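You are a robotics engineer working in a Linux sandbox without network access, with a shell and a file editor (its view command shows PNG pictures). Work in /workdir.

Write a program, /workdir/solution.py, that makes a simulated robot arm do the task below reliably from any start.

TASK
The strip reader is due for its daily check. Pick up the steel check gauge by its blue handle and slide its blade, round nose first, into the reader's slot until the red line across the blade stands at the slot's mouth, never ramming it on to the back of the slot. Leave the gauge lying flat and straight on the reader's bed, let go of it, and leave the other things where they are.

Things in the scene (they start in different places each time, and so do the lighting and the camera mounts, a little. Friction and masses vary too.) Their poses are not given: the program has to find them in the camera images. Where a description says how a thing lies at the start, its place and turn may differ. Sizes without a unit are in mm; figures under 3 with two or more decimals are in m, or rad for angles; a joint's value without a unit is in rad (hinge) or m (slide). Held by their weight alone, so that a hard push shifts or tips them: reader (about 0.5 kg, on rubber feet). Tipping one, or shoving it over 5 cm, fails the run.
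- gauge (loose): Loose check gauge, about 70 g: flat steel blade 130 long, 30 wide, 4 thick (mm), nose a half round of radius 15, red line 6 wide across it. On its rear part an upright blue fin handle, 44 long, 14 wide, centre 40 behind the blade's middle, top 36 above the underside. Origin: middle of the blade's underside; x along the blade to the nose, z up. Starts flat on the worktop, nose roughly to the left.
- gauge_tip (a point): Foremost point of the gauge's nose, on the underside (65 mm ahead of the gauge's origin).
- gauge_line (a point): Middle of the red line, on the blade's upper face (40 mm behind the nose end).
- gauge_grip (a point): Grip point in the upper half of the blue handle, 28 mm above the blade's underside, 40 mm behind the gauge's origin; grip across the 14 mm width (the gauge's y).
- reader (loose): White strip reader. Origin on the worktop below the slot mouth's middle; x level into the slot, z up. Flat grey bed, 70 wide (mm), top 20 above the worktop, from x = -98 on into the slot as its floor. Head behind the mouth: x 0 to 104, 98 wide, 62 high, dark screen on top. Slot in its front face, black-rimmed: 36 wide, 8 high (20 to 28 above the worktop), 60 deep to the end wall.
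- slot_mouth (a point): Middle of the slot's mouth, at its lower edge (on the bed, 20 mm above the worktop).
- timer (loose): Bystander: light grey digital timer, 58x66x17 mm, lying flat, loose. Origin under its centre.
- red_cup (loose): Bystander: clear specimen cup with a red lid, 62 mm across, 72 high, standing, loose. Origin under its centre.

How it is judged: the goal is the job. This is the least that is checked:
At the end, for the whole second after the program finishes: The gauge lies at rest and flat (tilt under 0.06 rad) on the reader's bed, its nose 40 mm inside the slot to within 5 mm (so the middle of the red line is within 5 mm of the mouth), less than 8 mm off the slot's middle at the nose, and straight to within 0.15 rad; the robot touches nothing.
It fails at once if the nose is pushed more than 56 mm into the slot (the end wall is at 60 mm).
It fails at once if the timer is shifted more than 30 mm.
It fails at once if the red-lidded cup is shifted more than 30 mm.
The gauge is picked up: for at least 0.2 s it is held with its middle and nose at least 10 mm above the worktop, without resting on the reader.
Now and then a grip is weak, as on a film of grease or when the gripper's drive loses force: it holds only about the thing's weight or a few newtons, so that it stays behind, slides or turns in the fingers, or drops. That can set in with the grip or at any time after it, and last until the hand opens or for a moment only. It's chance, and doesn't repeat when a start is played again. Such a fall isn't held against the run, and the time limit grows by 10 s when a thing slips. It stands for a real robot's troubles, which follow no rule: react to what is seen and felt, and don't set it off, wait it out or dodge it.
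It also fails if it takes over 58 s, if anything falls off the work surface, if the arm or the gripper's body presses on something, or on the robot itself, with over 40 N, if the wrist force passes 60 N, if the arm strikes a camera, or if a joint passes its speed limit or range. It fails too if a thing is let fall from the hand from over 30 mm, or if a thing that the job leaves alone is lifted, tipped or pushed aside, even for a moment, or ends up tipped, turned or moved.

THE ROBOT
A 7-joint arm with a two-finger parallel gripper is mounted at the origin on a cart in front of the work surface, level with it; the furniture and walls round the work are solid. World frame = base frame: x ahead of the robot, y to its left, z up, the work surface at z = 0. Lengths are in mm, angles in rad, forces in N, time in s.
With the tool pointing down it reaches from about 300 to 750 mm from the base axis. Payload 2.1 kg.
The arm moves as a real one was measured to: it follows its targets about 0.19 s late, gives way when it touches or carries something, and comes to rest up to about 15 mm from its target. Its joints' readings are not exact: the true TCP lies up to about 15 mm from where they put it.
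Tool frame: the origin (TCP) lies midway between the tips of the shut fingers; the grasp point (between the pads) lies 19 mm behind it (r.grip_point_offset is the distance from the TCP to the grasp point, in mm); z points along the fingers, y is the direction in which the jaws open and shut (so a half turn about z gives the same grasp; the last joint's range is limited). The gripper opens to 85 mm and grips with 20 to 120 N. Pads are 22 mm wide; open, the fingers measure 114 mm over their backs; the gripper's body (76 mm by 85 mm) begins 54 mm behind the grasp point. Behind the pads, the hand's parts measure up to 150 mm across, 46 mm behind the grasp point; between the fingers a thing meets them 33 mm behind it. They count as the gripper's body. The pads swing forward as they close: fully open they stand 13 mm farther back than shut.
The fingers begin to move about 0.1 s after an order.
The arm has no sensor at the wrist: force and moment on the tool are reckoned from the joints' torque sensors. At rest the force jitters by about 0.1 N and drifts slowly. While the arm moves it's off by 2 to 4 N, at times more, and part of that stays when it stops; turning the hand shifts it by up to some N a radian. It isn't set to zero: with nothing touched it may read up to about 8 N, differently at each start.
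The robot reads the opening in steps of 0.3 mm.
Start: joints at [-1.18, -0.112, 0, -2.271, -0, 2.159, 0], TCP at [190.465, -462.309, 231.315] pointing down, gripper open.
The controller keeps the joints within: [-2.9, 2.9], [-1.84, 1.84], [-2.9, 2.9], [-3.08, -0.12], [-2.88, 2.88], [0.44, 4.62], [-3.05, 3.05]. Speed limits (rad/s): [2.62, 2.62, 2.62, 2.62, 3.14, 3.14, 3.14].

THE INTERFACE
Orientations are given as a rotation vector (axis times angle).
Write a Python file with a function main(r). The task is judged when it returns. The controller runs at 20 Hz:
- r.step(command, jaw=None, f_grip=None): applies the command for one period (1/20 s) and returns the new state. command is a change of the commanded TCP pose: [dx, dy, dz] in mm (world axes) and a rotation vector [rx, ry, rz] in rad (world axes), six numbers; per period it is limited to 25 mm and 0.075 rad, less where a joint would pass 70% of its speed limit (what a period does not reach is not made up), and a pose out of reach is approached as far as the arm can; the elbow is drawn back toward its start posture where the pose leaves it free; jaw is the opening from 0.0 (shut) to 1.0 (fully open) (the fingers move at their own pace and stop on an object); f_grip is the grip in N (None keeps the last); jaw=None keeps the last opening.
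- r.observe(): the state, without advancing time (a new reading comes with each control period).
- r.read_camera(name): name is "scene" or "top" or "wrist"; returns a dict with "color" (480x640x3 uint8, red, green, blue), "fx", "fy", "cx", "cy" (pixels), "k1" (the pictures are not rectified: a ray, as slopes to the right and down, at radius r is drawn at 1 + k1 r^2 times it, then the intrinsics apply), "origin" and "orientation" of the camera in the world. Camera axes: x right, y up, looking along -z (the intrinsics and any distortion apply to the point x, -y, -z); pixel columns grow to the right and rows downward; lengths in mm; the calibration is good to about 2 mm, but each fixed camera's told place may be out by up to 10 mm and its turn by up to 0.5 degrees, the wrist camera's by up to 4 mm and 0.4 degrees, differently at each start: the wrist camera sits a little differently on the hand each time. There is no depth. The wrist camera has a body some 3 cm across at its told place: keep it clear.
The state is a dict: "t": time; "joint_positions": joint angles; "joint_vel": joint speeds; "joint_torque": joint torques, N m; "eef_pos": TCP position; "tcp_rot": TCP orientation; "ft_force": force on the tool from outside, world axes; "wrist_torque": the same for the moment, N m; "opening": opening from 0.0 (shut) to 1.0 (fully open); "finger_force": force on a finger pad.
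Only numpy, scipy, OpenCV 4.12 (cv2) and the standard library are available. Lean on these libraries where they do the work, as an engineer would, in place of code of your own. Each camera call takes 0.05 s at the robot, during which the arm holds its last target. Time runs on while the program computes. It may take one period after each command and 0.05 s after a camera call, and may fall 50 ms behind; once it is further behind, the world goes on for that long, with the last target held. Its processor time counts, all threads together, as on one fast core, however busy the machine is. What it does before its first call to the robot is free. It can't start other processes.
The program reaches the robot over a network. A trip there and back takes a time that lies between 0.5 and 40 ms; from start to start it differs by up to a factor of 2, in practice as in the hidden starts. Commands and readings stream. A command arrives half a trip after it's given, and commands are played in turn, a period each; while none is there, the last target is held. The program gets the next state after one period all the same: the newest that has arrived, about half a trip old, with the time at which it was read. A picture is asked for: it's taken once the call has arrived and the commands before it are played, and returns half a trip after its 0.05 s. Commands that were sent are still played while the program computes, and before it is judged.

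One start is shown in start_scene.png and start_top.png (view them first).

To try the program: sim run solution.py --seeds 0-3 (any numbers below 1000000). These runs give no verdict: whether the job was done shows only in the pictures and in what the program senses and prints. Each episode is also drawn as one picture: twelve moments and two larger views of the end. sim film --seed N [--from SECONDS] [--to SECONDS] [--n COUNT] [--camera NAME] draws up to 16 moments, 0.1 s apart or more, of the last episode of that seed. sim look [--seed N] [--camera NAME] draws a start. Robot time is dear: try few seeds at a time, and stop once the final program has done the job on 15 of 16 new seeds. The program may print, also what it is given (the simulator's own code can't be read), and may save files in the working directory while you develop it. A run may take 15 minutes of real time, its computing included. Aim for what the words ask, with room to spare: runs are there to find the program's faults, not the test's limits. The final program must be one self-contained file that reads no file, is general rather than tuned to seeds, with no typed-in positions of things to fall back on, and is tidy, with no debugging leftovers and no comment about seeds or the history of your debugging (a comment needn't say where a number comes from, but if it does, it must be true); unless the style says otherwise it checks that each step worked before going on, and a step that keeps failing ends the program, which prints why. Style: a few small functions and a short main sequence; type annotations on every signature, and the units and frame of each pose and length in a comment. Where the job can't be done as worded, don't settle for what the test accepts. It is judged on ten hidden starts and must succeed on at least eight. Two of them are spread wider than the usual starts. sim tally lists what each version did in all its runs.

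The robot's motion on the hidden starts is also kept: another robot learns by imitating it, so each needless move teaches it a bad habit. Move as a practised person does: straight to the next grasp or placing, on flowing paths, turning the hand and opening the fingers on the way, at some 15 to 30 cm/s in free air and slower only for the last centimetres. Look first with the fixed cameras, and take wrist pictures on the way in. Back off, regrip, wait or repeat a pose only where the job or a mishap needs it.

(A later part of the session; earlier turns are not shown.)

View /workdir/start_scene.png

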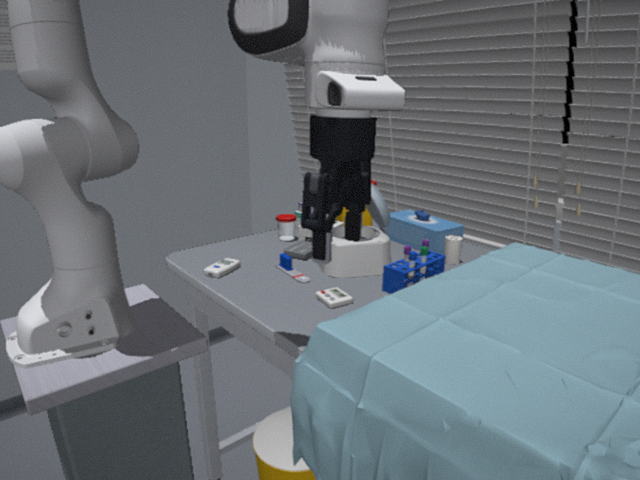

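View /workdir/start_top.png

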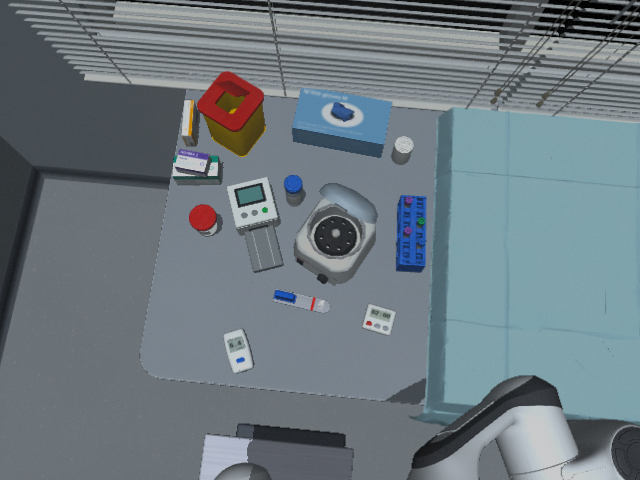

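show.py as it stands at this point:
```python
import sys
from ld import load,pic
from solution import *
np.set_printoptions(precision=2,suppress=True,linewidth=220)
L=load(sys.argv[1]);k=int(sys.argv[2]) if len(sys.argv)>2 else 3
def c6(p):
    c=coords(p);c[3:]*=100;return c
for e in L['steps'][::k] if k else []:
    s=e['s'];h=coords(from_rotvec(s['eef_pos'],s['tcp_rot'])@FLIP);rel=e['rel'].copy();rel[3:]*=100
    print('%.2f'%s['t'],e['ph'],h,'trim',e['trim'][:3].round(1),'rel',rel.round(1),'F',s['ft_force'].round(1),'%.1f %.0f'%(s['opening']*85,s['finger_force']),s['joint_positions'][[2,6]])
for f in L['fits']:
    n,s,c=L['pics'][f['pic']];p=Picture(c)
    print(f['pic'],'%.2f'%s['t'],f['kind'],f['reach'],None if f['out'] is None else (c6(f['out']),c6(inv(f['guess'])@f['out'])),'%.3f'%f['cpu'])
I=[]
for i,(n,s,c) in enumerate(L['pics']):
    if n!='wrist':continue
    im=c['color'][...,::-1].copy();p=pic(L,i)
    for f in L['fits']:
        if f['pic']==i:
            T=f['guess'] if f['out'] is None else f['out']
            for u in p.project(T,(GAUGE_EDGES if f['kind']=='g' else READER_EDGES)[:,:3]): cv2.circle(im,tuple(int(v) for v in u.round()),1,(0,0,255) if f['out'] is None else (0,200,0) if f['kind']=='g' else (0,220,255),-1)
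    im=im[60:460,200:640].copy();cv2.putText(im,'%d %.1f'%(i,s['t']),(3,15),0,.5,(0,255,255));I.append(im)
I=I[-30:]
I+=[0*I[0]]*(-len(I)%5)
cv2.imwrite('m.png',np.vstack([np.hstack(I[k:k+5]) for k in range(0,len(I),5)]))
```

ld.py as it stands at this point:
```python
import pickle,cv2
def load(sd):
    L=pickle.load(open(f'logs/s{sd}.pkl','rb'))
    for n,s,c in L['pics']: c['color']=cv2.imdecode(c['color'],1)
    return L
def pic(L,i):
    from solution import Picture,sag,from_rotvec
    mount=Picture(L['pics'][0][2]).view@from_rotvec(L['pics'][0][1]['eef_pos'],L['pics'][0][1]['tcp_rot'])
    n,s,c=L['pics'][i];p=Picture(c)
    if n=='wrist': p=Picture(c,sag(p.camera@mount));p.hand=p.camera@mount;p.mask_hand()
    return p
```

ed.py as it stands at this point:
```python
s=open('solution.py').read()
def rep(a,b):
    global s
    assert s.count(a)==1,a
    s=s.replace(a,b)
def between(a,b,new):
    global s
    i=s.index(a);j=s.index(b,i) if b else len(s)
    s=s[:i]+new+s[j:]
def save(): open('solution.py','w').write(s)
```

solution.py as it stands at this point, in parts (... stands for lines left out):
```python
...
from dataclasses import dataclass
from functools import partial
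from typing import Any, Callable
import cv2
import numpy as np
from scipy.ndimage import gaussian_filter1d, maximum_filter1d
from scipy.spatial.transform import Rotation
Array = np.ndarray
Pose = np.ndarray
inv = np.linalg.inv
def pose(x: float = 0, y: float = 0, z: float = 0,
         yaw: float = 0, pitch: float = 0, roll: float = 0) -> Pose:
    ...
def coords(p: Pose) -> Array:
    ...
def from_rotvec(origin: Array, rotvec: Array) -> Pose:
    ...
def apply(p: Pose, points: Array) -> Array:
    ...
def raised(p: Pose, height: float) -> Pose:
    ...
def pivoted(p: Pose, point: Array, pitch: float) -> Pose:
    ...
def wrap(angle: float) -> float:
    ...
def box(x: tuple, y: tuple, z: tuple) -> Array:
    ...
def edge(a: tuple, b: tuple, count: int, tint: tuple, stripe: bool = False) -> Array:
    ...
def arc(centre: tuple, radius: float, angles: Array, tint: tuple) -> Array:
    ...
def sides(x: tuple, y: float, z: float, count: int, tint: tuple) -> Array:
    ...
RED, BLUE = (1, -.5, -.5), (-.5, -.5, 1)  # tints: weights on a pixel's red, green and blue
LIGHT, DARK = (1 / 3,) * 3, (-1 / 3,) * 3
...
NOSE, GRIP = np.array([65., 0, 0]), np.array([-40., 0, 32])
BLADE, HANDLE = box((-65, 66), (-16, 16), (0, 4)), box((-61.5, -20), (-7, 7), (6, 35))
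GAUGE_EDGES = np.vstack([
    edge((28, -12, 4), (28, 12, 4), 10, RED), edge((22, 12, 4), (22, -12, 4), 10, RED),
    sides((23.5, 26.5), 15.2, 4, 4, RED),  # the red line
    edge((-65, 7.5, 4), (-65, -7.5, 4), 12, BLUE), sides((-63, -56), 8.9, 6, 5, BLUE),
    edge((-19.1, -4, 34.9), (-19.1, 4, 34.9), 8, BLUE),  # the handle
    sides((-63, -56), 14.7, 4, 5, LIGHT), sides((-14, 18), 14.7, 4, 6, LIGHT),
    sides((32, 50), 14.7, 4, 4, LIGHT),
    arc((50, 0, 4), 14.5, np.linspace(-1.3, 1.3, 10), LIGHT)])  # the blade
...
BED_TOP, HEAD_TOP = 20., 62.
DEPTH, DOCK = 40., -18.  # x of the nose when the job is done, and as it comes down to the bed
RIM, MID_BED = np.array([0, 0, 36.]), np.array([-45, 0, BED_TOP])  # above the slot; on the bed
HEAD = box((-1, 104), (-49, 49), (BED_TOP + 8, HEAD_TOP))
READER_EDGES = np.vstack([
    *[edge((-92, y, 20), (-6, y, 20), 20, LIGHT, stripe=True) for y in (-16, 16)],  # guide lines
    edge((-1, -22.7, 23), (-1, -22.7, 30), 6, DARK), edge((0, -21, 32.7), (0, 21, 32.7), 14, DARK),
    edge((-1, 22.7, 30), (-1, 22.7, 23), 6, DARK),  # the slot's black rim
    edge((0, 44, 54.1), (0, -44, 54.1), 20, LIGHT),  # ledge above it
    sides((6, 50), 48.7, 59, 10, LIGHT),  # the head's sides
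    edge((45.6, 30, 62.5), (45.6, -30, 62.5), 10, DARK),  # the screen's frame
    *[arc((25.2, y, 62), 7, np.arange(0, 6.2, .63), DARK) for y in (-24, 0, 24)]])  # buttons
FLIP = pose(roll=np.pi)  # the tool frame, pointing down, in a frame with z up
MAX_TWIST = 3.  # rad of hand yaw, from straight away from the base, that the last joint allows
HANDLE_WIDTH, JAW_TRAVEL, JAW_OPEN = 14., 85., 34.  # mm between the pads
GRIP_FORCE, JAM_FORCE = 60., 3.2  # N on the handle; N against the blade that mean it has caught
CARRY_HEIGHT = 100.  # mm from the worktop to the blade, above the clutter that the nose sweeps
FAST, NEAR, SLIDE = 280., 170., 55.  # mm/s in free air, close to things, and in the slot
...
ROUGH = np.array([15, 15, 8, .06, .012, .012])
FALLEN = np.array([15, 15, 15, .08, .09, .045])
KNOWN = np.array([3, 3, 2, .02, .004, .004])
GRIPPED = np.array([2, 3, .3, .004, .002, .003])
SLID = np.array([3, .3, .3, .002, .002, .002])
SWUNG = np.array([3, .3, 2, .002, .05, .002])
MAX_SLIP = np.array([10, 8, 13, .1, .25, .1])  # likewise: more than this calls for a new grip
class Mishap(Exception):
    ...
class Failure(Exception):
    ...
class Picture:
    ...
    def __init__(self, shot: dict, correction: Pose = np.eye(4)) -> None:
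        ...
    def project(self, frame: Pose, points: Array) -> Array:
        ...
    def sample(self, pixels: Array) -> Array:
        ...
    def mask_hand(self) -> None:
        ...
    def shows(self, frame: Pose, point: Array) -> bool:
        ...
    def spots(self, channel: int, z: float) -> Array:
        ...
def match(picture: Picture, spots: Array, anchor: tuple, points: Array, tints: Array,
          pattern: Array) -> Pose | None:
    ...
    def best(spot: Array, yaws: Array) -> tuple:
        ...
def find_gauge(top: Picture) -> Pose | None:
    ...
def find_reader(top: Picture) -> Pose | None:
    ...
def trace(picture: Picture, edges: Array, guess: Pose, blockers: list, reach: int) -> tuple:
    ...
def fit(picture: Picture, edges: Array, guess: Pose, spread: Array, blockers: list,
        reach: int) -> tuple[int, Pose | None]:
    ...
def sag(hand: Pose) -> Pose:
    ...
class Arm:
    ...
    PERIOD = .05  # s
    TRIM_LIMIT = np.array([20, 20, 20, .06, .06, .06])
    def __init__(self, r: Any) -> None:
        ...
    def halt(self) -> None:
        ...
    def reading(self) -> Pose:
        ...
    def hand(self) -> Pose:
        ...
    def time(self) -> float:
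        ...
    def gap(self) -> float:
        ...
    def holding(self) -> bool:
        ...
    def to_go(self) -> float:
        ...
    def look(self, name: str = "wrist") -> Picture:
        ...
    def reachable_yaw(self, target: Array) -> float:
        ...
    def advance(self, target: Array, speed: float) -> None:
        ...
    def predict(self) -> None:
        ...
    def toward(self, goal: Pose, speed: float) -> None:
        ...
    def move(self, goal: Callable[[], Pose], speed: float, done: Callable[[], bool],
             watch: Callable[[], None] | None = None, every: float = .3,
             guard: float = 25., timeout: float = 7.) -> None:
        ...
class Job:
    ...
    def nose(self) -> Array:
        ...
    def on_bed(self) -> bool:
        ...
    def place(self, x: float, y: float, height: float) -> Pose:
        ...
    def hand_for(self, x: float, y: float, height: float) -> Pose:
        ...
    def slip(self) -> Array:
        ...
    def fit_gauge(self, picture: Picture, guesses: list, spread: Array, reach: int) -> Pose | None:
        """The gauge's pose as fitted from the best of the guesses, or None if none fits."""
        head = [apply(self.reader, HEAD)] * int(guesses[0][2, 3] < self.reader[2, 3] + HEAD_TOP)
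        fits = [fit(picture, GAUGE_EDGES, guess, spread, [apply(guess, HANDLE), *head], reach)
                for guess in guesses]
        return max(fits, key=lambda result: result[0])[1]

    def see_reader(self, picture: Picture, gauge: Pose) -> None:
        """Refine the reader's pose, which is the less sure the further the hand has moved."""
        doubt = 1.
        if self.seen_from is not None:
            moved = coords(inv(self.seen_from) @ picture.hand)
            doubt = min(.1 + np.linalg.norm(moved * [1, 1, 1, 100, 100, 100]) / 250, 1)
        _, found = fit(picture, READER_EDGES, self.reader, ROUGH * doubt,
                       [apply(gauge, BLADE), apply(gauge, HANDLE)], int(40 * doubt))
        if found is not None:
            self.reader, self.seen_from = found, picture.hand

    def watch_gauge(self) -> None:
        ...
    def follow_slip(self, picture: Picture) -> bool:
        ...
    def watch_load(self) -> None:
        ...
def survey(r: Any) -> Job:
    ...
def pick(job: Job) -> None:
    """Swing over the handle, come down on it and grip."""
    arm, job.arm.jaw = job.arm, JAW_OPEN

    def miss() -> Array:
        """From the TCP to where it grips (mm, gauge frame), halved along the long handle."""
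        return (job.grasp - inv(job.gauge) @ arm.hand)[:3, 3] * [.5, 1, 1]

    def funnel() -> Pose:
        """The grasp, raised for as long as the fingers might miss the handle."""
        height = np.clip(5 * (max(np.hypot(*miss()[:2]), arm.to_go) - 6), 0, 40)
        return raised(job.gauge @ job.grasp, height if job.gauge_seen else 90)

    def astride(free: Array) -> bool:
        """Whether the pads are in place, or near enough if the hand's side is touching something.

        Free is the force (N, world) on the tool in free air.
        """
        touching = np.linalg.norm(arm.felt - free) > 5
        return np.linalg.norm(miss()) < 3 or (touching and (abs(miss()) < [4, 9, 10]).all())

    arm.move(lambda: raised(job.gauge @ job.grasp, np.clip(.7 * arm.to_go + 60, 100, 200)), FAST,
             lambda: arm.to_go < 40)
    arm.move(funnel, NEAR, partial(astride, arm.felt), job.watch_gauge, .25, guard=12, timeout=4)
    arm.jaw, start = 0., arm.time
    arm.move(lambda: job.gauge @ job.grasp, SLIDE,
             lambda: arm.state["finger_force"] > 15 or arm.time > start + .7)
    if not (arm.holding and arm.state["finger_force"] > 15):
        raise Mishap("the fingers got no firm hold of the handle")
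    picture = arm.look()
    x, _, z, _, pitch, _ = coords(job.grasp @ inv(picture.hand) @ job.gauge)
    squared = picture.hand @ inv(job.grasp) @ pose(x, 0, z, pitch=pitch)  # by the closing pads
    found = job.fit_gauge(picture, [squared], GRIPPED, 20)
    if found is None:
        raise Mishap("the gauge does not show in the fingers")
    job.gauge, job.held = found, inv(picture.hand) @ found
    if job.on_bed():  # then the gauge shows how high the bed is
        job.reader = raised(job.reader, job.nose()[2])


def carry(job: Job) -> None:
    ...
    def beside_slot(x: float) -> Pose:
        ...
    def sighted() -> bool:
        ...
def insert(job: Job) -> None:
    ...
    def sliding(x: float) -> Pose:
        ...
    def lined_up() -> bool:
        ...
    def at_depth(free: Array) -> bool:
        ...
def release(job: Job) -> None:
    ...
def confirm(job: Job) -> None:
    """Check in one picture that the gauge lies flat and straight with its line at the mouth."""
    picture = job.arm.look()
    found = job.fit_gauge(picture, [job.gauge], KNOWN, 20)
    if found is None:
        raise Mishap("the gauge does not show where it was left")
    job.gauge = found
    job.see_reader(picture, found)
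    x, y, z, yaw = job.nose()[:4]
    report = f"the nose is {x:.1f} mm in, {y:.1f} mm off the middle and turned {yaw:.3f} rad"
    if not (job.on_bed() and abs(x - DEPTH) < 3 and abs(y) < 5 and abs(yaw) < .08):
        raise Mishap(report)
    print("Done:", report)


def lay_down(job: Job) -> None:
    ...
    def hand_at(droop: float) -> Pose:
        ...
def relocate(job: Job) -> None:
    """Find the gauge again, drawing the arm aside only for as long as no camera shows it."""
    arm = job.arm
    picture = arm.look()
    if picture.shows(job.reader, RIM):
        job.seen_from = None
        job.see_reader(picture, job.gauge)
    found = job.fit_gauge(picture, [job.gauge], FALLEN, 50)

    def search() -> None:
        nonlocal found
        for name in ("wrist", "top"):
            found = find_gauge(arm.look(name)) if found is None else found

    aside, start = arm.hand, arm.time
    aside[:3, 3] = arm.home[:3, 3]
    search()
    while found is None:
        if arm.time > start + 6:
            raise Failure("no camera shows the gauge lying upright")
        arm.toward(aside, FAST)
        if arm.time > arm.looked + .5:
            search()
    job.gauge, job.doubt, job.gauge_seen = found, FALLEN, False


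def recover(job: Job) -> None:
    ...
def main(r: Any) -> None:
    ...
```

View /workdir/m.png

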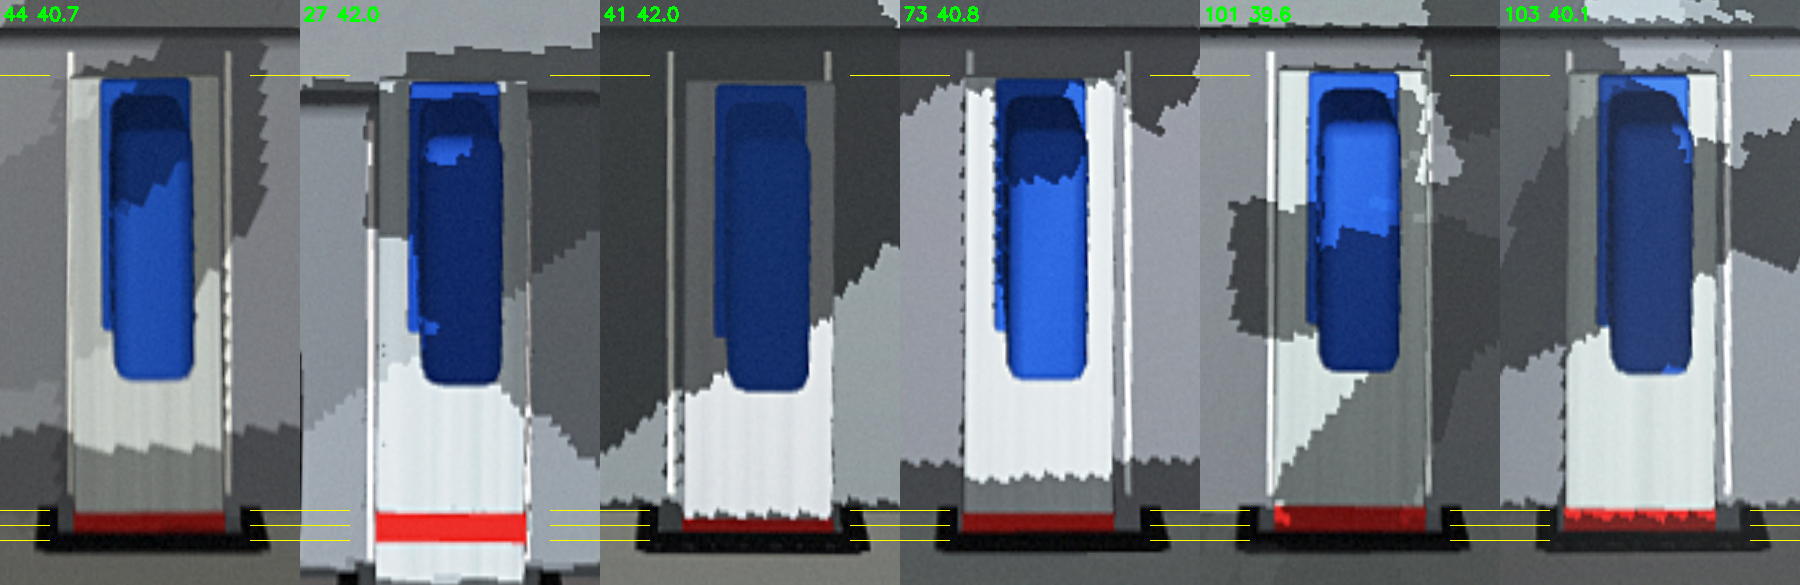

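```bash
cd /workdir && python3 show.py 27 0 | awk '$2>7' | cut -c1-200; python3 show.py 27 2 | grep "^[0-9.]* (" | awk '$1>8.2&&$1<9.2||$1>11.8&&$1<13.2' | cut -c1-200; python3 - <<'P'
from ld import *
from solution import *
L=load(27);I=[]
for i in (24,25,26,36):
    p=pic(L,i);im=p.color[...,::-1].copy();im[p.clear==0,0]=120
    R=[f for f in L['fits'] if f['kind']=='r' and f['out'] is not None and f['pic']<=i][-1]['out']
    for u in p.project(R,np.vstack([READER_EDGES[:,:3],RIM])): cv2.circle(im,tuple(int(v) for v in u.round()),1,(0,0,255),-1)
    I.append(cv2.resize(im[160:460,200:500],None,fx=1.6,fy=1.6))
cv2.imwrite('m.png',np.hstack(I))
P
```

View /workdir/m.png

```text
19 7.17 g 16 (array([492.26, 199.56,  99.72,  11.81,  -6.73,   0.3 ]), array([-0.05,  0.03, -0.11, -0.01, -0.36, -0.  ])) 0.008
19 7.17 r 13 None 0.000
20 7.49 g 16 (array([461.8 , 222.72,  93.4 ,  12.17,  -1.19,   0.03]), array([ 0.07,  0.05, -1.07, -0.05,  0.92, -0.  ])) 0.012
20 7.49 r 19 None 0.008
21 7.81 g 16 (array([449.37, 224.09,  50.77,  11.22,   1.07,   0.61]), array([ 0.03,  0.03, -1.07, -0.04,  1.02, -0.  ])) 0.004
22 8.12 g 16 (array([448.63, 222.4 ,  24.99,  10.96,   1.05,   0.36]), array([-0.03, -0.  , -0.15, -0.04, -0.03, -0.01])) 0.008
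23 8.44 g 16 (array([462.49, 227.41,  28.03,  10.8 ,  -0.52,   0.63]), array([-0.05,  0.02, -0.14, -0.03, -0.03, -0.01])) 0.004
24 8.76 g 16 (array([474.41, 229.16,  27.78,  10.28,  -0.73,   0.54]), array([-0.07,  0.01, -0.13, -0.03, -0.03, -0.01])) 0.012
25 9.82 g 50 (array([486.3 , 227.21,  18.87,  18.12,  -0.19,  -0.31]), array([ 6.74, -3.46, -7.86,  8.05, -0.13, -0.53])) 0.011
26 10.09 g 50 (array([486.49, 227.37,  18.92,  18.05,  -0.34,  -0.69]), array([ 0.21,  0.12,  0.06, -0.07, -0.14, -0.38])) 0.011
27 10.35 g 12 (array([486.18, 227.45,  18.97,  18.07,  -0.09,  -0.49]), array([-0.28,  0.14,  0.05,  0.02,  0.25,  0.2 ])) 0.008
28 10.62 g 12 (array([486.24, 227.31,  18.59,  18.09,  -0.48,  -0.26]), array([ 0.03, -0.15, -0.39,  0.02, -0.39,  0.23])) 0.008
29 10.88 g 12 (array([486.  , 227.28,  19.03,  18.11,   0.03,  -0.23]), array([-0.24,  0.01,  0.45,  0.02,  0.51,  0.03])) 0.008
30 11.14 g 12 (array([485.83, 227.32,  18.86,  18.4 ,   0.14,  -0.4 ]), array([-0.16,  0.08, -0.17,  0.3 ,  0.11, -0.17])) 0.008
31 11.40 g 12 (array([485.86, 227.38,  18.63,  18.37,   0.11,  -0.37]), array([ 0.05,  0.05, -0.23, -0.03, -0.03,  0.03])) 0.004
32 11.92 g 20 (array([486.56, 229.74,  18.62,  18.42,   0.11,  -0.22]), array([ 1.12,  2.05, -0.01, -0.04, -0.  , -0.  ])) 0.004
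33 12.22 g 16 (array([487.11, 229.39,  18.48,  16.79,  -0.03,  -0.43]), array([ 0.02,  0.  , -0.03,  0.01, -0.01,  0.  ])) 0.004
34 12.54 g 16 (array([488.14, 229.08,  18.58,  13.68,  -0.22,  -0.58]), array([ 0.  , -0.01, -0.03, -0.03, -0.  , -0.  ])) 0.004
35 12.85 g 16 (array([502.45, 231.74,  19.2 ,  12.43,  -1.41,  -0.25]), array([-0.04,  0.02,  0.02,  0.01,  0.  , -0.  ])) 0.008
36 13.97 g 20 (array([511.64, 233.44,  18.77,  10.79,  -1.57,   0.03]), array([ 2.53, -0.05, -0.83, -1.18,  0.39,  0.01])) 0.008
36 13.97 r 16 None 0.004
8.22 ('insert', 653) [427.36 224.68  48.9    0.11  -0.02   0.01] trim [1.3 1.1 0.8] rel [-15.7  -1.8  -2.   -0.2   1.1   0.4] F [-2.   2.1 -0.2] 12.8 60 [0.22 0.43]
8.32 ('insert', 654) [431.14 226.    49.86   0.11  -0.02   0.01] trim [1.2 1.2 0. ] rel [-10.4  -0.3  -0.   -0.3   0.5   0.6] F [-1.8  2.1  0.1] 12.8 60 [0.21 0.43]
8.49 ('insert', 654) [436.41 226.65  49.88   0.11  -0.03   0.01] trim [ 1.2  1.2 -0.7] rel [-7.7 -0.2  0.4 -0.4  0.2  0.6] F [-1.8  0.9  0.2] 12.8 60 [0.2  0.43]
8.59 ('insert', 654) [441.02 227.62  50.09   0.11  -0.03   0.01] trim [ 1.1  1.1 -1. ] rel [-1.2 -0.2  0.9 -0.7 -0.3  0.7] F [-3.   0.6 -0.3] 12.8 60 [0.19 0.43]
8.69 ('insert', 654) [444.21 228.04  49.78   0.11  -0.03   0.01] trim [ 1.   0.9 -1.3] rel [ 3.4  0.   1.1 -0.9 -0.4  0.7] F [-5.6  1.5  0.6] 12.8 60 [0.19 0.43]
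8.86 ('insert', 654) [449.25 228.98  48.91   0.1   -0.02   0.01] trim [ 1.6  0.8 -1.3] rel [ 7.6 -0.1 -1.1 -1.1  0.6  0.3] F [-6.   1.   0.1] 12.8 60 [0.18 0.43]
8.96 ('release', 664) [454.33 229.79  48.93   0.1   -0.02   0.01] trim [-0.3 -0.   0. ] rel [ 9.4 -0.  -1.4 -1.2  0.7  0.2] F [-4.1  0.9 -1.2] 12.8 60 [0.17 0.42]
9.06 ('release', 664) [455.34 229.31  48.37   0.1   -0.02   0.01] trim [-1.6 -0.2  0. ] rel [ 9.4 -0.  -1.4 -1.2  0.7  0.2] F [-1.9  1.5  0.4] 24.7 0 [0.17 0.42]
9.16 ('release', 666) [453.24 229.3   47.19   0.1   -0.02   0.01] trim [-3.  -0.3  0.2] rel [ 9.4 -0.  -1.4 -1.2  0.7  0.2] F [-1.9  1.7  0.4] 39.6 0 [0.17 0.42]
11.97 ('insert', 653) [456.74 225.39  41.9    0.18  -0.02   0.  ] trim [ 3.   0.9 -2.8] rel [16.4  4.3 -0.   7.2  0.8 -0.2] F [-2.6  2.6  2.1] 12.8 59 [0.07 0.3 ]
12.07 ('insert', 653) [456.76 225.4   41.89   0.18  -0.02   0.  ] trim [ 3.1  0.8 -3.3] rel [16.8  4.5 -0.1  7.2  0.8 -0.2] F [-2.4  2.8  2. ] 12.8 59 [0.06 0.31]
12.17 ('insert', 653) [456.8  225.58  41.89   0.17  -0.02   0.  ] trim [ 3.1  0.9 -3.7] rel [17.   3.7 -0.1  6.4  0.7 -0.3] F [-2.9  2.2  1.9] 12.8 59 [0.06 0.32]
12.32 ('insert', 654) [456.72 226.    41.89   0.15  -0.02   0.  ] trim [ 3.   1.2 -4.2] rel [17.1  1.7  0.   4.2  0.6 -0.5] F [-2.9  1.9  1.7] 12.8 59 [0.05 0.34]
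12.43 ('insert', 654) [456.84 226.23  41.91   0.14  -0.02   0.  ] trim [ 2.8  1.6 -4.5] rel [17.2  1.   0.1  3.4  0.6 -0.5] F [-3.8  1.9  1.7] 12.8 59 [0.05 0.35]
12.59 ('insert', 654) [461.17 227.65  41.99   0.13  -0.02   0.  ] trim [ 2.7  2.1 -4.9] rel [18.   0.5  0.2  2.5  0.5 -0.6] F [-3.8  2.1  1.2] 12.8 59 [0.05 0.36]
12.69 ('insert', 654) [465.73 228.57  42.11   0.13  -0.03   0.  ] trim [ 2.2  2.3 -5.2] rel [24.2  0.5  0.7  1.6  0.  -0.4] F [-3.3  2.6  1.2] 12.8 59 [0.05 0.36]
12.79 ('insert', 654) [471.23 229.53  42.27   0.12  -0.03   0.  ] trim [ 1.7  2.5 -5.5] rel [29.4  0.6  1.2  1.3 -0.4 -0.3] F [-3.1  3.3  2. ] 12.8 59 [0.04 0.36]
12.95 ('insert', 654) [478.2  231.19  42.54   0.12  -0.04   0.01] trim [ 1.1  2.5 -5.9] rel [37.7  0.9  1.9  0.8 -1.1 -0.1] F [-2.6  3.3  4.6] 12.8 60 [0.04 0.36]
13.05 ('release', 664) [479.75 231.68  42.58   0.12  -0.04   0.01] trim [ 0.5  2.3 -6.3] rel [39.5  1.1  2.1  0.7 -1.2  0. ] F [-2.9  3.1  4.6] 12.8 60 [0.04 0.36]
13.15 ('release', 664) [480.14 231.61  41.44   0.12  -0.03   0.01] trim [ 0.1  2.1 -6.6] rel [39.5  1.1  2.1  0.7 -1.2  0. ] F [-1.   3.   0.5] 24.7 0 [0.04 0.36]
```

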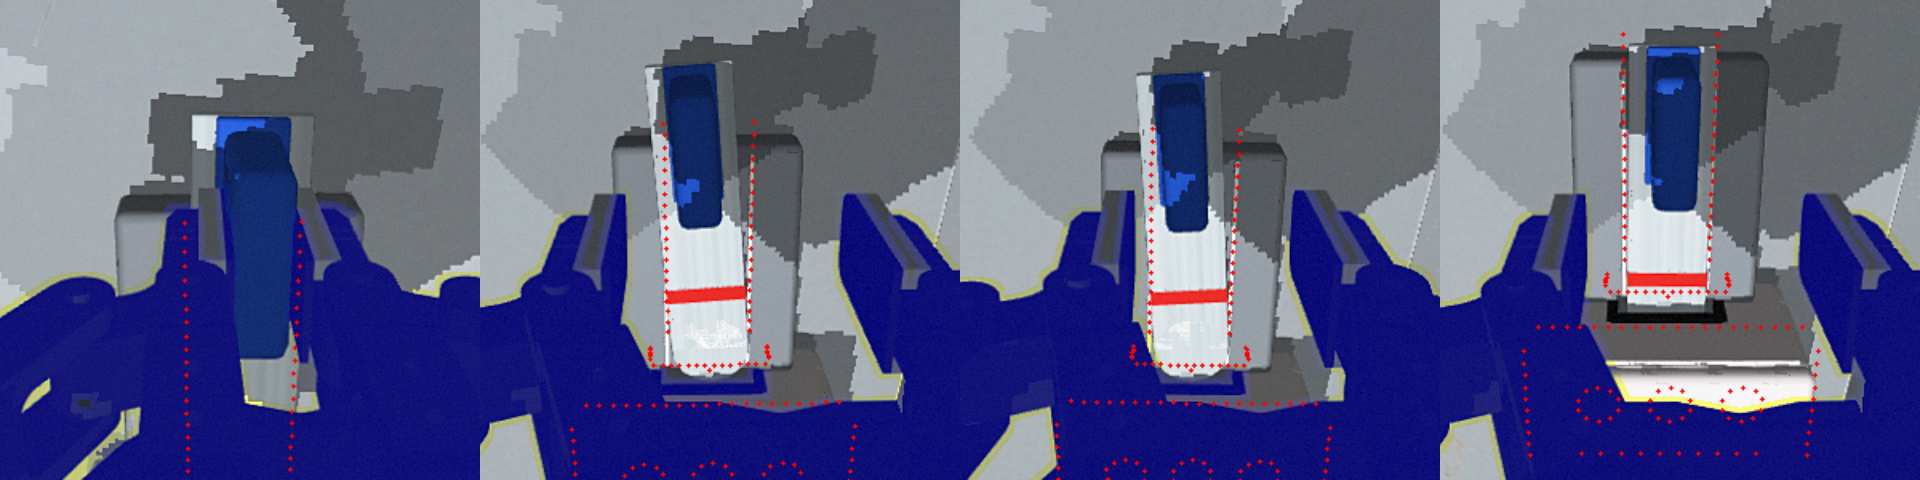

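```bash
cd /workdir && cat > e7.py <<'P'
from ed import *
rep('''gauge: Pose) -> None:
        """Refine the reader's pose, which is the less sure the further the hand has moved."""''','''gauge: Pose) -> bool:
        """Refine the reader's pose, which is the less sure the further the hand has moved."""''')
rep('''            self.reader, self.seen_from = found, picture.hand
''','''            self.reader, self.seen_from = found, picture.hand
        return found is not None
''')
rep('''    job.gauge = found
    job.see_reader(picture, found)
''','''    job.gauge, job.seen_from = found, None  # the blade may have pushed the reader
    if not job.see_reader(picture, found):
        raise Mishap("the slot does not show round the blade")
''')
rep('''    if picture.shows(job.reader, RIM):
        job.seen_from = None
''','''    if job.on_bed():
        job.seen_from = None
''')
open('solution.py','w').write(__import__('ed').s)
P
python3 e7.py; python3 - <<'P'
import glob
from ld import *
from solution import *
np.set_printoptions(precision=1,suppress=True,linewidth=200)
for fn in sorted(glob.glob('logs/s*.pkl')):
    sd=fn[6:-4];L=load(sd);f=L['fits'][-1]
    if f['kind']!='r' or sd in('20','70'): continue
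    p=pic(L,f['pic']);G=L['fits'][-2]['out'];row=[]
    for d in ((0,0),(-10,0),(5,5),(-14,-4)):
        n,o=fit(p,READER_EDGES,f['guess']@pose(*d),ROUGH,f['blockers'],40)
        row.append((int(n),None if o is None else coords(inv(o@pose(z=20))@G@pose(65))[:3]))
    print(sd,None if f['out'] is None else coords(inv(f['out']@pose(z=20))@G@pose(65))[:3],str(row).replace('array',''))
L=load(27);p=pic(L,25);R=[f for f in L['fits'] if f['kind']=='r' and f['out'] is not None and f['pic']<=25][-1]['out'];G=[f for f in L['fits'] if f['pic']==25][0]['guess']
for z in(0,7.5):
    n,o=fit(p,READER_EDGES,R@pose(z=z),ROUGH,[apply(G,BLADE),apply(G,HANDLE)],40);print(n,o is not None and coords(inv(R)@o))
P
```

```text
100 [39.3  1.6 -0.1] [(38, ([39.3,  1.7, -0.5])), (38, ([39.3,  1.7, -0.5])), (37, ([39.3,  1.7, -0.5])), (38, ([39.3,  1.7, -0.5]))]
101 [39.6 -0.1 -0.6] [(50, ([39.5, -0.2, -0.6])), (50, ([39.5, -0.2, -0.4])), (49, ([39.4, -0.2, -0.4])), (49, ([39.5, -0.2, -0.5]))]
102 [39.7  1.5 -0.2] [(42, ([39.6,  1.5, -0.1])), (42, ([39.6,  1.5, -0.1])), (21, ([33.9,  1.5, -0.4])), (42, ([39.7,  1.5, -0.2]))]
103 [40.1 -2.3 -0.7] [(58, ([40. , -2.4, -0.4])), (58, ([40. , -2.4, -0.4])), (58, ([40. , -2.4, -0.4])), (60, ([40. , -2.4, -0.4]))]
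104 [38.8  1.1 -0.4] [(60, ([38.8,  1. , -0.3])), (60, ([38.8,  1. , -0.3])), (59, ([38.8,  1. , -0.2])), (60, ([38.8,  1. , -0.3]))]
105 [39.  -2.3 -0.4] [(50, ([38.9, -2.3, -0.3])), (49, ([39. , -2.3, -0.4])), (50, ([39. , -2.3, -0.4])), (50, ([39. , -2.3, -0.5]))]
17 [41.7  1.3  0.5] [(40, ([41.7,  1.3,  0.5])), (40, ([41.7,  1.3,  0.5])), (40, ([41.7,  1.3,  0.6])), (40, ([41.7,  1.3,  0.5]))]
27 None [(24, ([26.6,  0.1, -6. ])), (26, ([27.2,  0.3,  0.7])), (19, ([26.9,  0.2, -6.2])), (0, None)]
30 [40.2  0.6 -0.7] [(59, ([40.2,  0.6, -0.8])), (59, ([40.2,  0.6, -0.8])), (59, ([40.2,  0.6, -0.8])), (59, ([40.2,  0.6, -0.9]))]
34 [41.1 -1.6 -0.5] [(51, ([41. , -1.6, -0.2])), (50, ([41. , -1.6, -0.2])), (51, ([41. , -1.6, -0.2])), (51, ([41. , -1.6, -0.2]))]
41 [42.   1.2  0.4] [(58, ([42.1,  1.1,  0.4])), (58, ([42.1,  1.1,  0.4])), (58, ([42.1,  1.1,  0.4])), (58, ([42.1,  1.1,  0.4]))]
44 [40.7 -0.6 -0.3] [(46, ([40.7, -0.6, -0.4])), (47, ([40.7, -0.6, -0.4])), (46, ([40.7, -0.6, -0.4])), (47, ([40.7, -0.6, -0.4]))]
5 [41.  -1.1 -0.1] [(32, ([40.5, -1.2,  1. ])), (32, ([40.5, -1.2,  1. ])), (32, ([40.4, -1.2,  1. ])), (34, ([40.6, -1.1,  0.9]))]
53 [40.3 -1.5 -0. ] [(49, ([40.2, -1.6,  0. ])), (49, ([40.2, -1.6, -0. ])), (49, ([40.2, -1.6,  0. ])), (49, ([40.3, -1.5, -0.1]))]
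73 [40.8 -2.6  0.4] [(51, ([40.7, -2.6,  0.6])), (51, ([40.8, -2.6,  0.6])), (51, ([40.7, -2.6,  0.6])), (51, ([40.8, -2.6,  0.6]))]
0 False
0 False
```

```bash
cd /workdir && sed -n '90,140p;455,760p' solution.py; awk 'length>100' solution.py; python3 -m pyflakes solution.py 2>&1 | head
```

```text

# ---------------------------------------------------------------- the things and the hand

RED, BLUE = (1, -.5, -.5), (-.5, -.5, 1)  # tints: weights on a pixel's red, green and blue
LIGHT, DARK = (1 / 3,) * 3, (-1 / 3,) * 3

# Gauge frame, mm. The edges are where they show in pictures, inside any bevel.
NOSE, GRIP = np.array([65., 0, 0]), np.array([-40., 0, 32])
BLADE, HANDLE = box((-65, 66), (-16, 16), (0, 4)), box((-61.5, -20), (-7, 7), (6, 35))
GAUGE_EDGES = np.vstack([
    edge((28, -12, 4), (28, 12, 4), 10, RED), edge((22, 12, 4), (22, -12, 4), 10, RED),
    sides((23.5, 26.5), 15.2, 4, 4, RED),  # the red line
    edge((-65, 7.5, 4), (-65, -7.5, 4), 12, BLUE), sides((-63, -56), 8.9, 6, 5, BLUE),
    edge((-19.1, -4, 34.9), (-19.1, 4, 34.9), 8, BLUE),  # the handle
    sides((-63, -56), 14.7, 4, 5, LIGHT), sides((-14, 18), 14.7, 4, 6, LIGHT),
    sides((32, 50), 14.7, 4, 4, LIGHT),
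    arc((50, 0, 4), 14.5, np.linspace(-1.3, 1.3, 10), LIGHT)])  # the blade

# Reader frame, mm.
BED_TOP, HEAD_TOP = 20., 62.
DEPTH, DOCK = 40., -18.  # x of the nose when the job is done, and as it comes down to the bed
RIM, MID_BED = np.array([0, 0, 36.]), np.array([-45, 0, BED_TOP])  # above the slot; on the bed
HEAD = box((-1, 104), (-49, 49), (BED_TOP + 8, HEAD_TOP))
READER_EDGES = np.vstack([
    *[edge((-92, y, 20), (-6, y, 20), 20, LIGHT, stripe=True) for y in (-16, 16)],  # guide lines
    edge((-1, -22.7, 23), (-1, -22.7, 30), 6, DARK), edge((0, -21, 32.7), (0, 21, 32.7), 14, DARK),
    edge((-1, 22.7, 30), (-1, 22.7, 23), 6, DARK),  # the slot's black rim
    edge((0, 44, 54.1), (0, -44, 54.1), 20, LIGHT),  # ledge above it
    sides((6, 50), 48.7, 59, 10, LIGHT),  # the head's sides
    edge((45.6, 30, 62.5), (45.6, -30, 62.5), 10, DARK),  # the screen's frame
    *[arc((25.2, y, 62), 7, np.arange(0, 6.2, .63), DARK) for y in (-24, 0, 24)]])  # buttons

FLIP = pose(roll=np.pi)  # the tool frame, pointing down, in a frame with z up
MAX_TWIST = 3.  # rad of hand yaw, from straight away from the base, that the last joint allows
HANDLE_WIDTH, JAW_TRAVEL, JAW_OPEN = 14., 85., 34.  # mm between the pads
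GRIP_FORCE, JAM_FORCE = 60., 3.2  # N on the handle; N against the blade that mean it has caught
CARRY_HEIGHT = 100.  # mm from the worktop to the blade, above the clutter that the nose sweeps
FAST, NEAR, SLIDE = 280., 170., 55.  # mm/s in free air, close to things, and in the slot

# How far a guess may be out: x, y, z (mm), yaw, pitch, roll (rad), in the thing's own frame.
ROUGH = np.array([15, 15, 8, .06, .012, .012])
FALLEN = np.array([15, 15, 15, .08, .09, .045])
KNOWN = np.array([3, 3, 2, .02, .004, .004])
GRIPPED = np.array([2, 3, .3, .004, .002, .003])
SLID = np.array([3, .3, .3, .002, .002, .002])
SWUNG = np.array([3, .3, 2, .002, .05, .002])
MAX_SLIP = np.array([10, 8, 13, .1, .25, .1])  # likewise: more than this calls for a new grip


class Mishap(Exception):
    """A step did not work, but the job can be taken up again."""
                watch()


# ---------------------------------------------------------------- the job

@dataclass
class Job:
    """What is known so far, kept up to date from wrist pictures."""
    arm: Arm
    grasp: Pose  # the intended TCP pose, gauge frame
    gauge: Pose  # where the gauge last lay
    reader: Pose
    doubt: Array  # how far the gauge's pose may be out until the wrist camera has seen it
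    held: Pose | None = None  # the gauge in the tool frame, while it is gripped
    gauge_seen: bool = False
    seen_from: Pose | None = None  # TCP pose when the wrist camera last saw the reader

    def nose(self) -> Array:
        """coords() of the gauge's nose in the reader frame, z counted from the bed."""
        gauge = self.gauge if self.held is None else self.arm.hand @ self.held
        return coords(inv(self.reader @ pose(z=BED_TOP)) @ gauge @ pose(*NOSE))

    def on_bed(self) -> bool:
        """Whether the gauge is down on the bed and points into the slot."""
        x, y, z, yaw, pitch, _ = self.nose()
        return -25 < x < 60 and abs(y) < 12 and -14 < z < 8 and abs(yaw) < .5 and abs(pitch) < .15

    def place(self, x: float, y: float, height: float) -> Pose:
        """Pose of the gauge with its nose at x, y (mm, reader frame), height mm above the bed."""
        return self.reader @ pose(x - NOSE[0], y, BED_TOP + height)

    def hand_for(self, x: float, y: float, height: float) -> Pose:
        """TCP pose that holds the gauge at place(x, y, height), nose a trifle down."""
        return pivoted(self.place(x, y, height), NOSE, .008) @ inv(self.held)

    def slip(self) -> Array:
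        """coords() of the handle's grip point, gauge frame, from where the pads should hold it."""
        return coords(pose(*-GRIP) @ self.grasp @ self.held @ pose(*GRIP))

    def fit_gauge(self, picture: Picture, guesses: list, spread: Array, reach: int) -> Pose | None:
        """The gauge's pose as fitted from the best of the guesses, or None if none fits."""
        head = [apply(self.reader, HEAD)] * int(guesses[0][2, 3] < self.reader[2, 3] + HEAD_TOP)
        fits = [fit(picture, GAUGE_EDGES, guess, spread, [apply(guess, HANDLE), *head], reach)
                for guess in guesses]
        return max(fits, key=lambda result: result[0])[1]

    def see_reader(self, picture: Picture, gauge: Pose) -> bool:
        """Refine the reader's pose, which is the less sure the further the hand has moved."""
        doubt = 1.
        if self.seen_from is not None:
            moved = coords(inv(self.seen_from) @ picture.hand)
            doubt = min(.1 + np.linalg.norm(moved * [1, 1, 1, 100, 100, 100]) / 250, 1)
        _, found = fit(picture, READER_EDGES, self.reader, ROUGH * doubt,
                       [apply(gauge, BLADE), apply(gauge, HANDLE)], int(40 * doubt))
        if found is not None:
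            self.reader, self.seen_from = found, picture.hand
        return found is not None

    def watch_gauge(self) -> None:
        """Refine the pose of the gauge where it lies."""
        spread, reach = (self.doubt / 3, 12) if self.gauge_seen else (self.doubt, 50)
        found = self.fit_gauge(self.arm.look(), [self.gauge], spread, reach)
        if found is None:
            return
        if self.doubt is ROUGH:  # the top camera is out by much the same at the reader
            self.reader = pose(*(found - self.gauge)[:3, 3]) @ self.reader
        self.gauge, self.gauge_seen = found, True

    def follow_slip(self, picture: Picture) -> bool:
        """Update how the gauge sits in the fingers; False if the picture does not show it there.

        On the bed it can only stay behind; in the air it swings about the pads' axis.
        """
        guess = picture.hand @ self.held
        spread = SLID if self.on_bed() else SWUNG
        found = self.fit_gauge(picture, [guess], spread, 16)
        if found is not None and (abs((inv(guess) @ found)[:3, 3]) < [.7, 2, 2]).all():
            return True
        if spread is SLID:
            guesses = [guess @ pose(-behind) for behind in (0, 6, 12, 18)]
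        else:
            guesses = [pivoted(guess, GRIP, a - self.slip()[4]) for a in np.arange(-.08, 1, .08)]
        found = self.fit_gauge(picture, guesses, spread, 16)
        if found is not None:
            self.held = inv(picture.hand) @ found
        return found is not None

    def watch_load(self) -> None:
        """Allow for any small slip of the gauge, and look for the reader once it is close."""
        if not self.arm.holding:
            raise Mishap("the gauge fell from the fingers")
        picture = self.arm.look()
        if not self.follow_slip(picture) or (abs(self.slip()) > MAX_SLIP).any():
            raise Mishap("the gauge slipped in the fingers")
        _, _, height, yaw = self.nose()[:4]
        needed = RIM if self.seen_from is None else MID_BED
        if height > 10 and abs(yaw) < 1 and picture.shows(self.reader, needed):
            self.see_reader(picture, picture.hand @ self.held)


def survey(r: Any) -> Job:
    """Find gauge and reader with the top camera."""
    arm = Arm(r)
    grasp = pose(*GRIP) @ FLIP @ pose(z=r.grip_point_offset)
    for _ in range(3):
        top = arm.look("top")
        gauge, reader = find_gauge(top), find_reader(top)
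        if gauge is not None and reader is not None:
            return Job(arm, grasp, gauge, reader, ROUGH)
    raise Failure(f"the top camera does not show the {'gauge' if gauge is None else 'reader'}")


def pick(job: Job) -> None:
    """Swing over the handle, come down on it and grip."""
    arm, job.arm.jaw = job.arm, JAW_OPEN

    def miss() -> Array:
        """From the TCP to where it grips (mm, gauge frame), halved along the long handle."""
        return (job.grasp - inv(job.gauge) @ arm.hand)[:3, 3] * [.5, 1, 1]

    def funnel() -> Pose:
        """The grasp, raised for as long as the fingers might miss the handle."""
        height = np.clip(5 * (max(np.hypot(*miss()[:2]), arm.to_go) - 6), 0, 40)
        return raised(job.gauge @ job.grasp, height if job.gauge_seen else 90)

    def astride(free: Array) -> bool:
        """Whether the pads are in place, or near enough if the hand's side is touching something.

        Free is the force (N, world) on the tool in free air.
        """
        touching = np.linalg.norm(arm.felt - free) > 5
        return np.linalg.norm(miss()) < 3 or (touching and (abs(miss()) < [4, 9, 10]).all())

    arm.move(lambda: raised(job.gauge @ job.grasp, np.clip(.7 * arm.to_go + 60, 100, 200)), FAST,
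             lambda: arm.to_go < 40)
    arm.move(funnel, NEAR, partial(astride, arm.felt), job.watch_gauge, .25, guard=12, timeout=4)
    arm.jaw, start = 0., arm.time
    arm.move(lambda: job.gauge @ job.grasp, SLIDE,
             lambda: arm.state["finger_force"] > 15 or arm.time > start + .7)
    if not (arm.holding and arm.state["finger_force"] > 15):
        raise Mishap("the fingers got no firm hold of the handle")
    picture = arm.look()
    x, _, z, _, pitch, _ = coords(job.grasp @ inv(picture.hand) @ job.gauge)
    squared = picture.hand @ inv(job.grasp) @ pose(x, 0, z, pitch=pitch)  # by the closing pads
    found = job.fit_gauge(picture, [squared], GRIPPED, 20)
    if found is None:
        raise Mishap("the gauge does not show in the fingers")
    job.gauge, job.held = found, inv(picture.hand) @ found
    if job.on_bed():  # then the gauge shows how high the bed is
        job.reader = raised(job.reader, job.nose()[2])


def carry(job: Job) -> None:
    """Lift the gauge and bring it down over the bed, its nose in front of the slot.

    The path bends in from the side with the nose raised, so that the wrist camera sees the slot
    past the fingers.
    """
    arm, lifted = job.arm, raised(job.arm.hand, CARRY_HEIGHT - job.gauge[2, 3])
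    high, side = CARRY_HEIGHT - BED_TOP, np.sign((inv(job.reader) @ arm.hand)[1, 3])

    def beside_slot(x: float) -> Pose:
        """TCP pose with the nose at about x (mm, reader frame)."""
        return pivoted(job.place(x, 75 * side, high), GRIP, -.18) @ job.grasp

    def sighted() -> bool:
        """Whether the reader was seen with the hand turned much as it will be at the slot."""
        return job.seen_from is not None and abs(coords(inv(job.reader) @ job.seen_from)[3]) < .35

    arm.move(lambda: lifted, FAST, lambda: arm.left[2] < 40, job.watch_load)
    arm.move(lambda: beside_slot(40), FAST, lambda: arm.to_go < 100, job.watch_load)
    start = arm.time
    arm.move(lambda: beside_slot(40 + 15 * (arm.time - start)), FAST, sighted, job.watch_load, .15,
             timeout=4)
    arm.move(lambda: job.hand_for(DOCK, 0, high), FAST, lambda: arm.to_go < 25, job.watch_load)
    arm.move(lambda: job.hand_for(DOCK, 0, 3), NEAR, lambda: job.nose()[2] < 20, job.watch_load,
             guard=12, timeout=3)


def insert(job: Job) -> None:
    """Slide the blade along the bed into the slot, up to the red line."""
    arm, unloaded = job.arm, job.arm.felt[2]

    def sliding(x: float) -> Pose:
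        """Aim a little into the bed, and give way as it presses back."""
        return job.hand_for(x, 0, -2 + .5 * max(arm.felt[2] - unloaded, 0))

    def lined_up() -> bool:
        x, y, z, yaw = job.nose()[:4]
        return abs(yaw) < .05 and (x > 3 or (x > -15 and abs(y) < 2.5 and z < 2))

    def at_depth(free: Array) -> bool:
        """Whether the line is at the mouth; free is the force (N, world) before the slot."""
        if (free - arm.felt) @ job.reader[:3, 0] > JAM_FORCE:
            arm.halt()
            raise Mishap("the blade caught in the slot")
        return abs(job.nose()[0] - DEPTH) < .8

    waiting = max(job.nose()[0], -5)
    arm.move(lambda: sliding(waiting), SLIDE, lined_up, job.watch_load, guard=14, timeout=3)
    arm.move(lambda: sliding(DEPTH), SLIDE, partial(at_depth, arm.felt), job.watch_load,
             guard=14, timeout=4)


def release(job: Job) -> None:
    """Open the fingers and lift the hand clear."""
    arm, here = job.arm, job.arm.hand
    if job.held is not None:
        job.gauge, job.held = here @ job.held, None
    arm.jaw = JAW_OPEN + 16
    arm.move(lambda: here, SLIDE, lambda: arm.gap > HANDLE_WIDTH + 8)
    clear = raised(here, max(105 - here[2, 3], 0))
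    arm.move(lambda: clear, NEAR, lambda: arm.hand[2, 3] > clear[2, 3] - 10)


def confirm(job: Job) -> None:
    """Check in one picture that the gauge lies flat and straight with its line at the mouth."""
    picture = job.arm.look()
    found = job.fit_gauge(picture, [job.gauge], KNOWN, 20)
    if found is None:
        raise Mishap("the gauge does not show where it was left")
    job.gauge, job.seen_from = found, None  # the blade may have pushed the reader
    if not job.see_reader(picture, found):
        raise Mishap("the slot does not show round the blade")
    x, y, z, yaw = job.nose()[:4]
    report = f"the nose is {x:.1f} mm in, {y:.1f} mm off the middle and turned {yaw:.3f} rad"
    if not (job.on_bed() and abs(x - DEPTH) < 3 and abs(y) < 5 and abs(yaw) < .08):
        raise Mishap(report)
    print("Done:", report)


def lay_down(job: Job) -> None:
    """Put a gauge that has slipped on the bed or back where it lay, whichever is nearer.

    The hand tilts to make up for some droop. With more than that, the nose lands first and the hand
    swings down about it.
    """
    arm, now = job.arm, job.arm.hand @ job.held
    places = [job.gauge] + ([] if job.seen_from is None else [job.place(-12, 0, 0)])
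    place = min(places, key=lambda p: np.linalg.norm((p - now)[:2, 3]))
    if np.linalg.norm((place - now)[:2, 3]) > 40:
        over = raised(place @ job.grasp, CARRY_HEIGHT + 65 - place[2, 3])
        clear = raised(arm.hand, over[2, 3] - arm.hand[2, 3])
        arm.move(lambda: clear, FAST, lambda: arm.left[2] < 40)
        arm.move(lambda: over, FAST, lambda: arm.to_go < 10 or not arm.holding)
    job.follow_slip(arm.look())
    excess = max(job.slip()[4] - MAX_SLIP[4], 0)
    job.held = pivoted(job.held, GRIP, -excess)

    def hand_at(droop: float) -> Pose:
        """TCP pose that holds the drooping (rad) gauge with its nose on its place."""
        shift = apply(pivoted(place, NOSE, droop), GRIP) - apply(place, GRIP)
        return pose(*shift) @ place @ inv(job.held)

    for droop in np.arange(excess, 0, -.1):
        arm.move(lambda: hand_at(droop), NEAR / 2, lambda: np.linalg.norm(arm.left[:3]) < 8)
    arm.move(lambda: hand_at(0), NEAR / 2, lambda: arm.hand[2, 3] < hand_at(0)[2, 3] + 4,
             guard=12, timeout=2.5)


def relocate(job: Job) -> None:
    """Find the gauge again, drawing the arm aside only for as long as no camera shows it."""
    arm = job.arm
    picture = arm.look()
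    if job.on_bed():
        job.seen_from = None
        job.see_reader(picture, job.gauge)
    found = job.fit_gauge(picture, [job.gauge], FALLEN, 50)

    def search() -> None:
        nonlocal found
        for name in ("wrist", "top"):
            found = find_gauge(arm.look(name)) if found is None else found

    aside, start = arm.hand, arm.time
    aside[:3, 3] = arm.home[:3, 3]
    search()
    while found is None:
        if arm.time > start + 6:
            raise Failure("no camera shows the gauge lying upright")
        arm.toward(aside, FAST)
        if arm.time > arm.looked + .5:
            search()
    job.gauge, job.doubt, job.gauge_seen = found, FALLEN, False


def recover(job: Job) -> None:
    """After a mishap, get the gauge lying free with its pose known and the open hand above it."""
    if job.held is not None and job.arm.holding:
        if not (job.on_bed() and job.nose()[0] > -10):
            try:
                lay_down(job)
            except Mishap as mishap:
                print("While laying the gauge down,", mishap)
    release(job)
    relocate(job)


def main(r: Any) -> None:
    try:
        job = survey(r)
        for attempt in range(6):
            try:
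                if attempt:
                    recover(job)
                pick(job)
```

```bash
cd /workdir && cat > e8.py <<'P'
from ed import *
rep("# Gauge frame, mm. The edges are where they show in pictures, inside any bevel.",
    "# Gauge frame, mm. The edges are where they show in pictures; the boxes can hide other edges.")
rep("# Reader frame, mm.","# Reader frame, mm; edges and box likewise.")
between("ROUGH = np","\n\nclass Mishap",'''ROUGH = np.array([15, 15, 8, .06, .012, .012])  # from the top camera
FALLEN = np.array([15, 15, 15, .08, .09, .045])  # after a mishap
KNOWN = np.array([3, 3, 2, .02, .004, .004])  # just let go
GRIPPED = np.array([2, 3, .3, .004, .002, .003])  # just gripped
SLID = np.array([3, .3, .3, .002, .002, .002])  # held, on the bed
SWUNG = np.array([3, .3, 2, .002, .05, .002])  # held, in the air
MAX_SLIP = np.array([10, 8, 13, .1, .25, .1])  # mm and rad of slip beyond which it is gripped anew
''')
rep('''        head = [apply(self.reader, HEAD)] * int(guesses[0][2, 3] < self.reader[2, 3] + HEAD_TOP)
''','''        below_head = guesses[0][2, 3] < self.reader[2, 3] + HEAD_TOP
        head = [apply(self.reader, HEAD)] if below_head else []
''')
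rep('''    arm, job.arm.jaw = job.arm, JAW_OPEN
''','''    arm = job.arm
''')
rep('''    arm.move(lambda: raised(job.gauge @ job.grasp, np.clip(.7''','''    arm.jaw = JAW_OPEN
    arm.move(lambda: raised(job.gauge @ job.grasp, np.clip(.7''')
rep('''    def lined_up() -> bool:
''','''    def lined_up() -> bool:
        """Whether the blade is straight, and its nose in the slot or on the bed in front of it."""
''')
rep("    waiting = max(job.nose()[0], -5)","    waiting = max(job.nose()[0], -5)  # mm, reader frame: the nose stays here until lined up")
rep("    clear = raised(here, max(105 - here[2, 3], 0))","    clear = raised(here, max(105 - here[2, 3], 0))  # at least 105 mm above the worktop")
rep('''    arm, now = job.arm, job.arm.hand @ job.held
''','''    arm = job.arm

    def distance(gauge: Pose) -> float:
        """How far (mm, level) the hand is from holding the gauge at that pose."""
        return np.linalg.norm((gauge @ job.grasp - arm.hand)[:2, 3])

''')
rep('''    place = min(places, key=lambda p: np.linalg.norm((p - now)[:2, 3]))
    if np.linalg.norm((place - now)[:2, 3]) > 40:
        over = raised(place @ job.grasp, CARRY_HEIGHT + 65 - place[2, 3])
''','''    place = min(places, key=distance)
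    if distance(place) > 25:  # travel 65 mm higher than usual, in case the nose hangs down
        over = raised(place @ job.grasp, CARRY_HEIGHT + 65 - place[2, 3])
''')
rep('''    def search() -> None:
''','''    def search() -> None:
        """Look for the gauge anywhere in view, unless it has been found."""
''')
rep('''def main(r: Any) -> None:
''','''def main(r: Any) -> None:
    """Do the job, taking it up again after each mishap."""
''')
rep('''        """Check in one picture''' if False else '''"""Check in one picture that the gauge lies flat and straight with its line at the mouth."""''','''"""Check in one picture that the gauge lies straight on the bed with its line at the mouth."""''')
open('solution.py','w').write(__import__('ed').s)
P
python3 e8.py; awk 'length>100' solution.py; sim run solution.py --seeds 2001-2004
```

```text
seed 2001: ran (12.84 s)
  peaks (forces smoothed over 0.04 s; joint_speed as a share of its limit): {'wrist_N': 6.08, 'joint_speed': 0.48}
  printed:
    Done: the nose is 39.9 mm in, 2.9 mm off the middle and turned 0.026 rad
seed 2002: ran (12.54 s)
  peaks (forces smoothed over 0.04 s; joint_speed as a share of its limit): {'wrist_N': 4.98, 'joint_speed': 0.47}
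  printed:
    Done: the nose is 40.5 mm in, -0.2 mm off the middle and turned -0.004 rad
seed 2003: ran (11.37 s)
  peaks (forces smoothed over 0.04 s; joint_speed as a share of its limit): {'wrist_N': 3.97, 'joint_speed': 0.39}
  printed:
    Done: the nose is 39.6 mm in, -2.5 mm off the middle and turned -0.001 rad
seed 2004: ran (10.22 s)
  peaks (forces smoothed over 0.04 s; joint_speed as a share of its limit): {'wrist_N': 4.3, 'joint_speed': 0.35}
  printed:
    Done: the nose is 40.5 mm in, 0.5 mm off the middle and turned 0.014 rad
seed 2001 drawn, picture: /workdir/pics/film_37_2001.png
seed 2002 drawn, picture: /workdir/pics/film_37_2002.png
seed 2003 drawn, picture: /workdir/pics/film_37_2003.png
seed 2004 drawn, picture: /workdir/pics/film_37_2004.png
4 run
```

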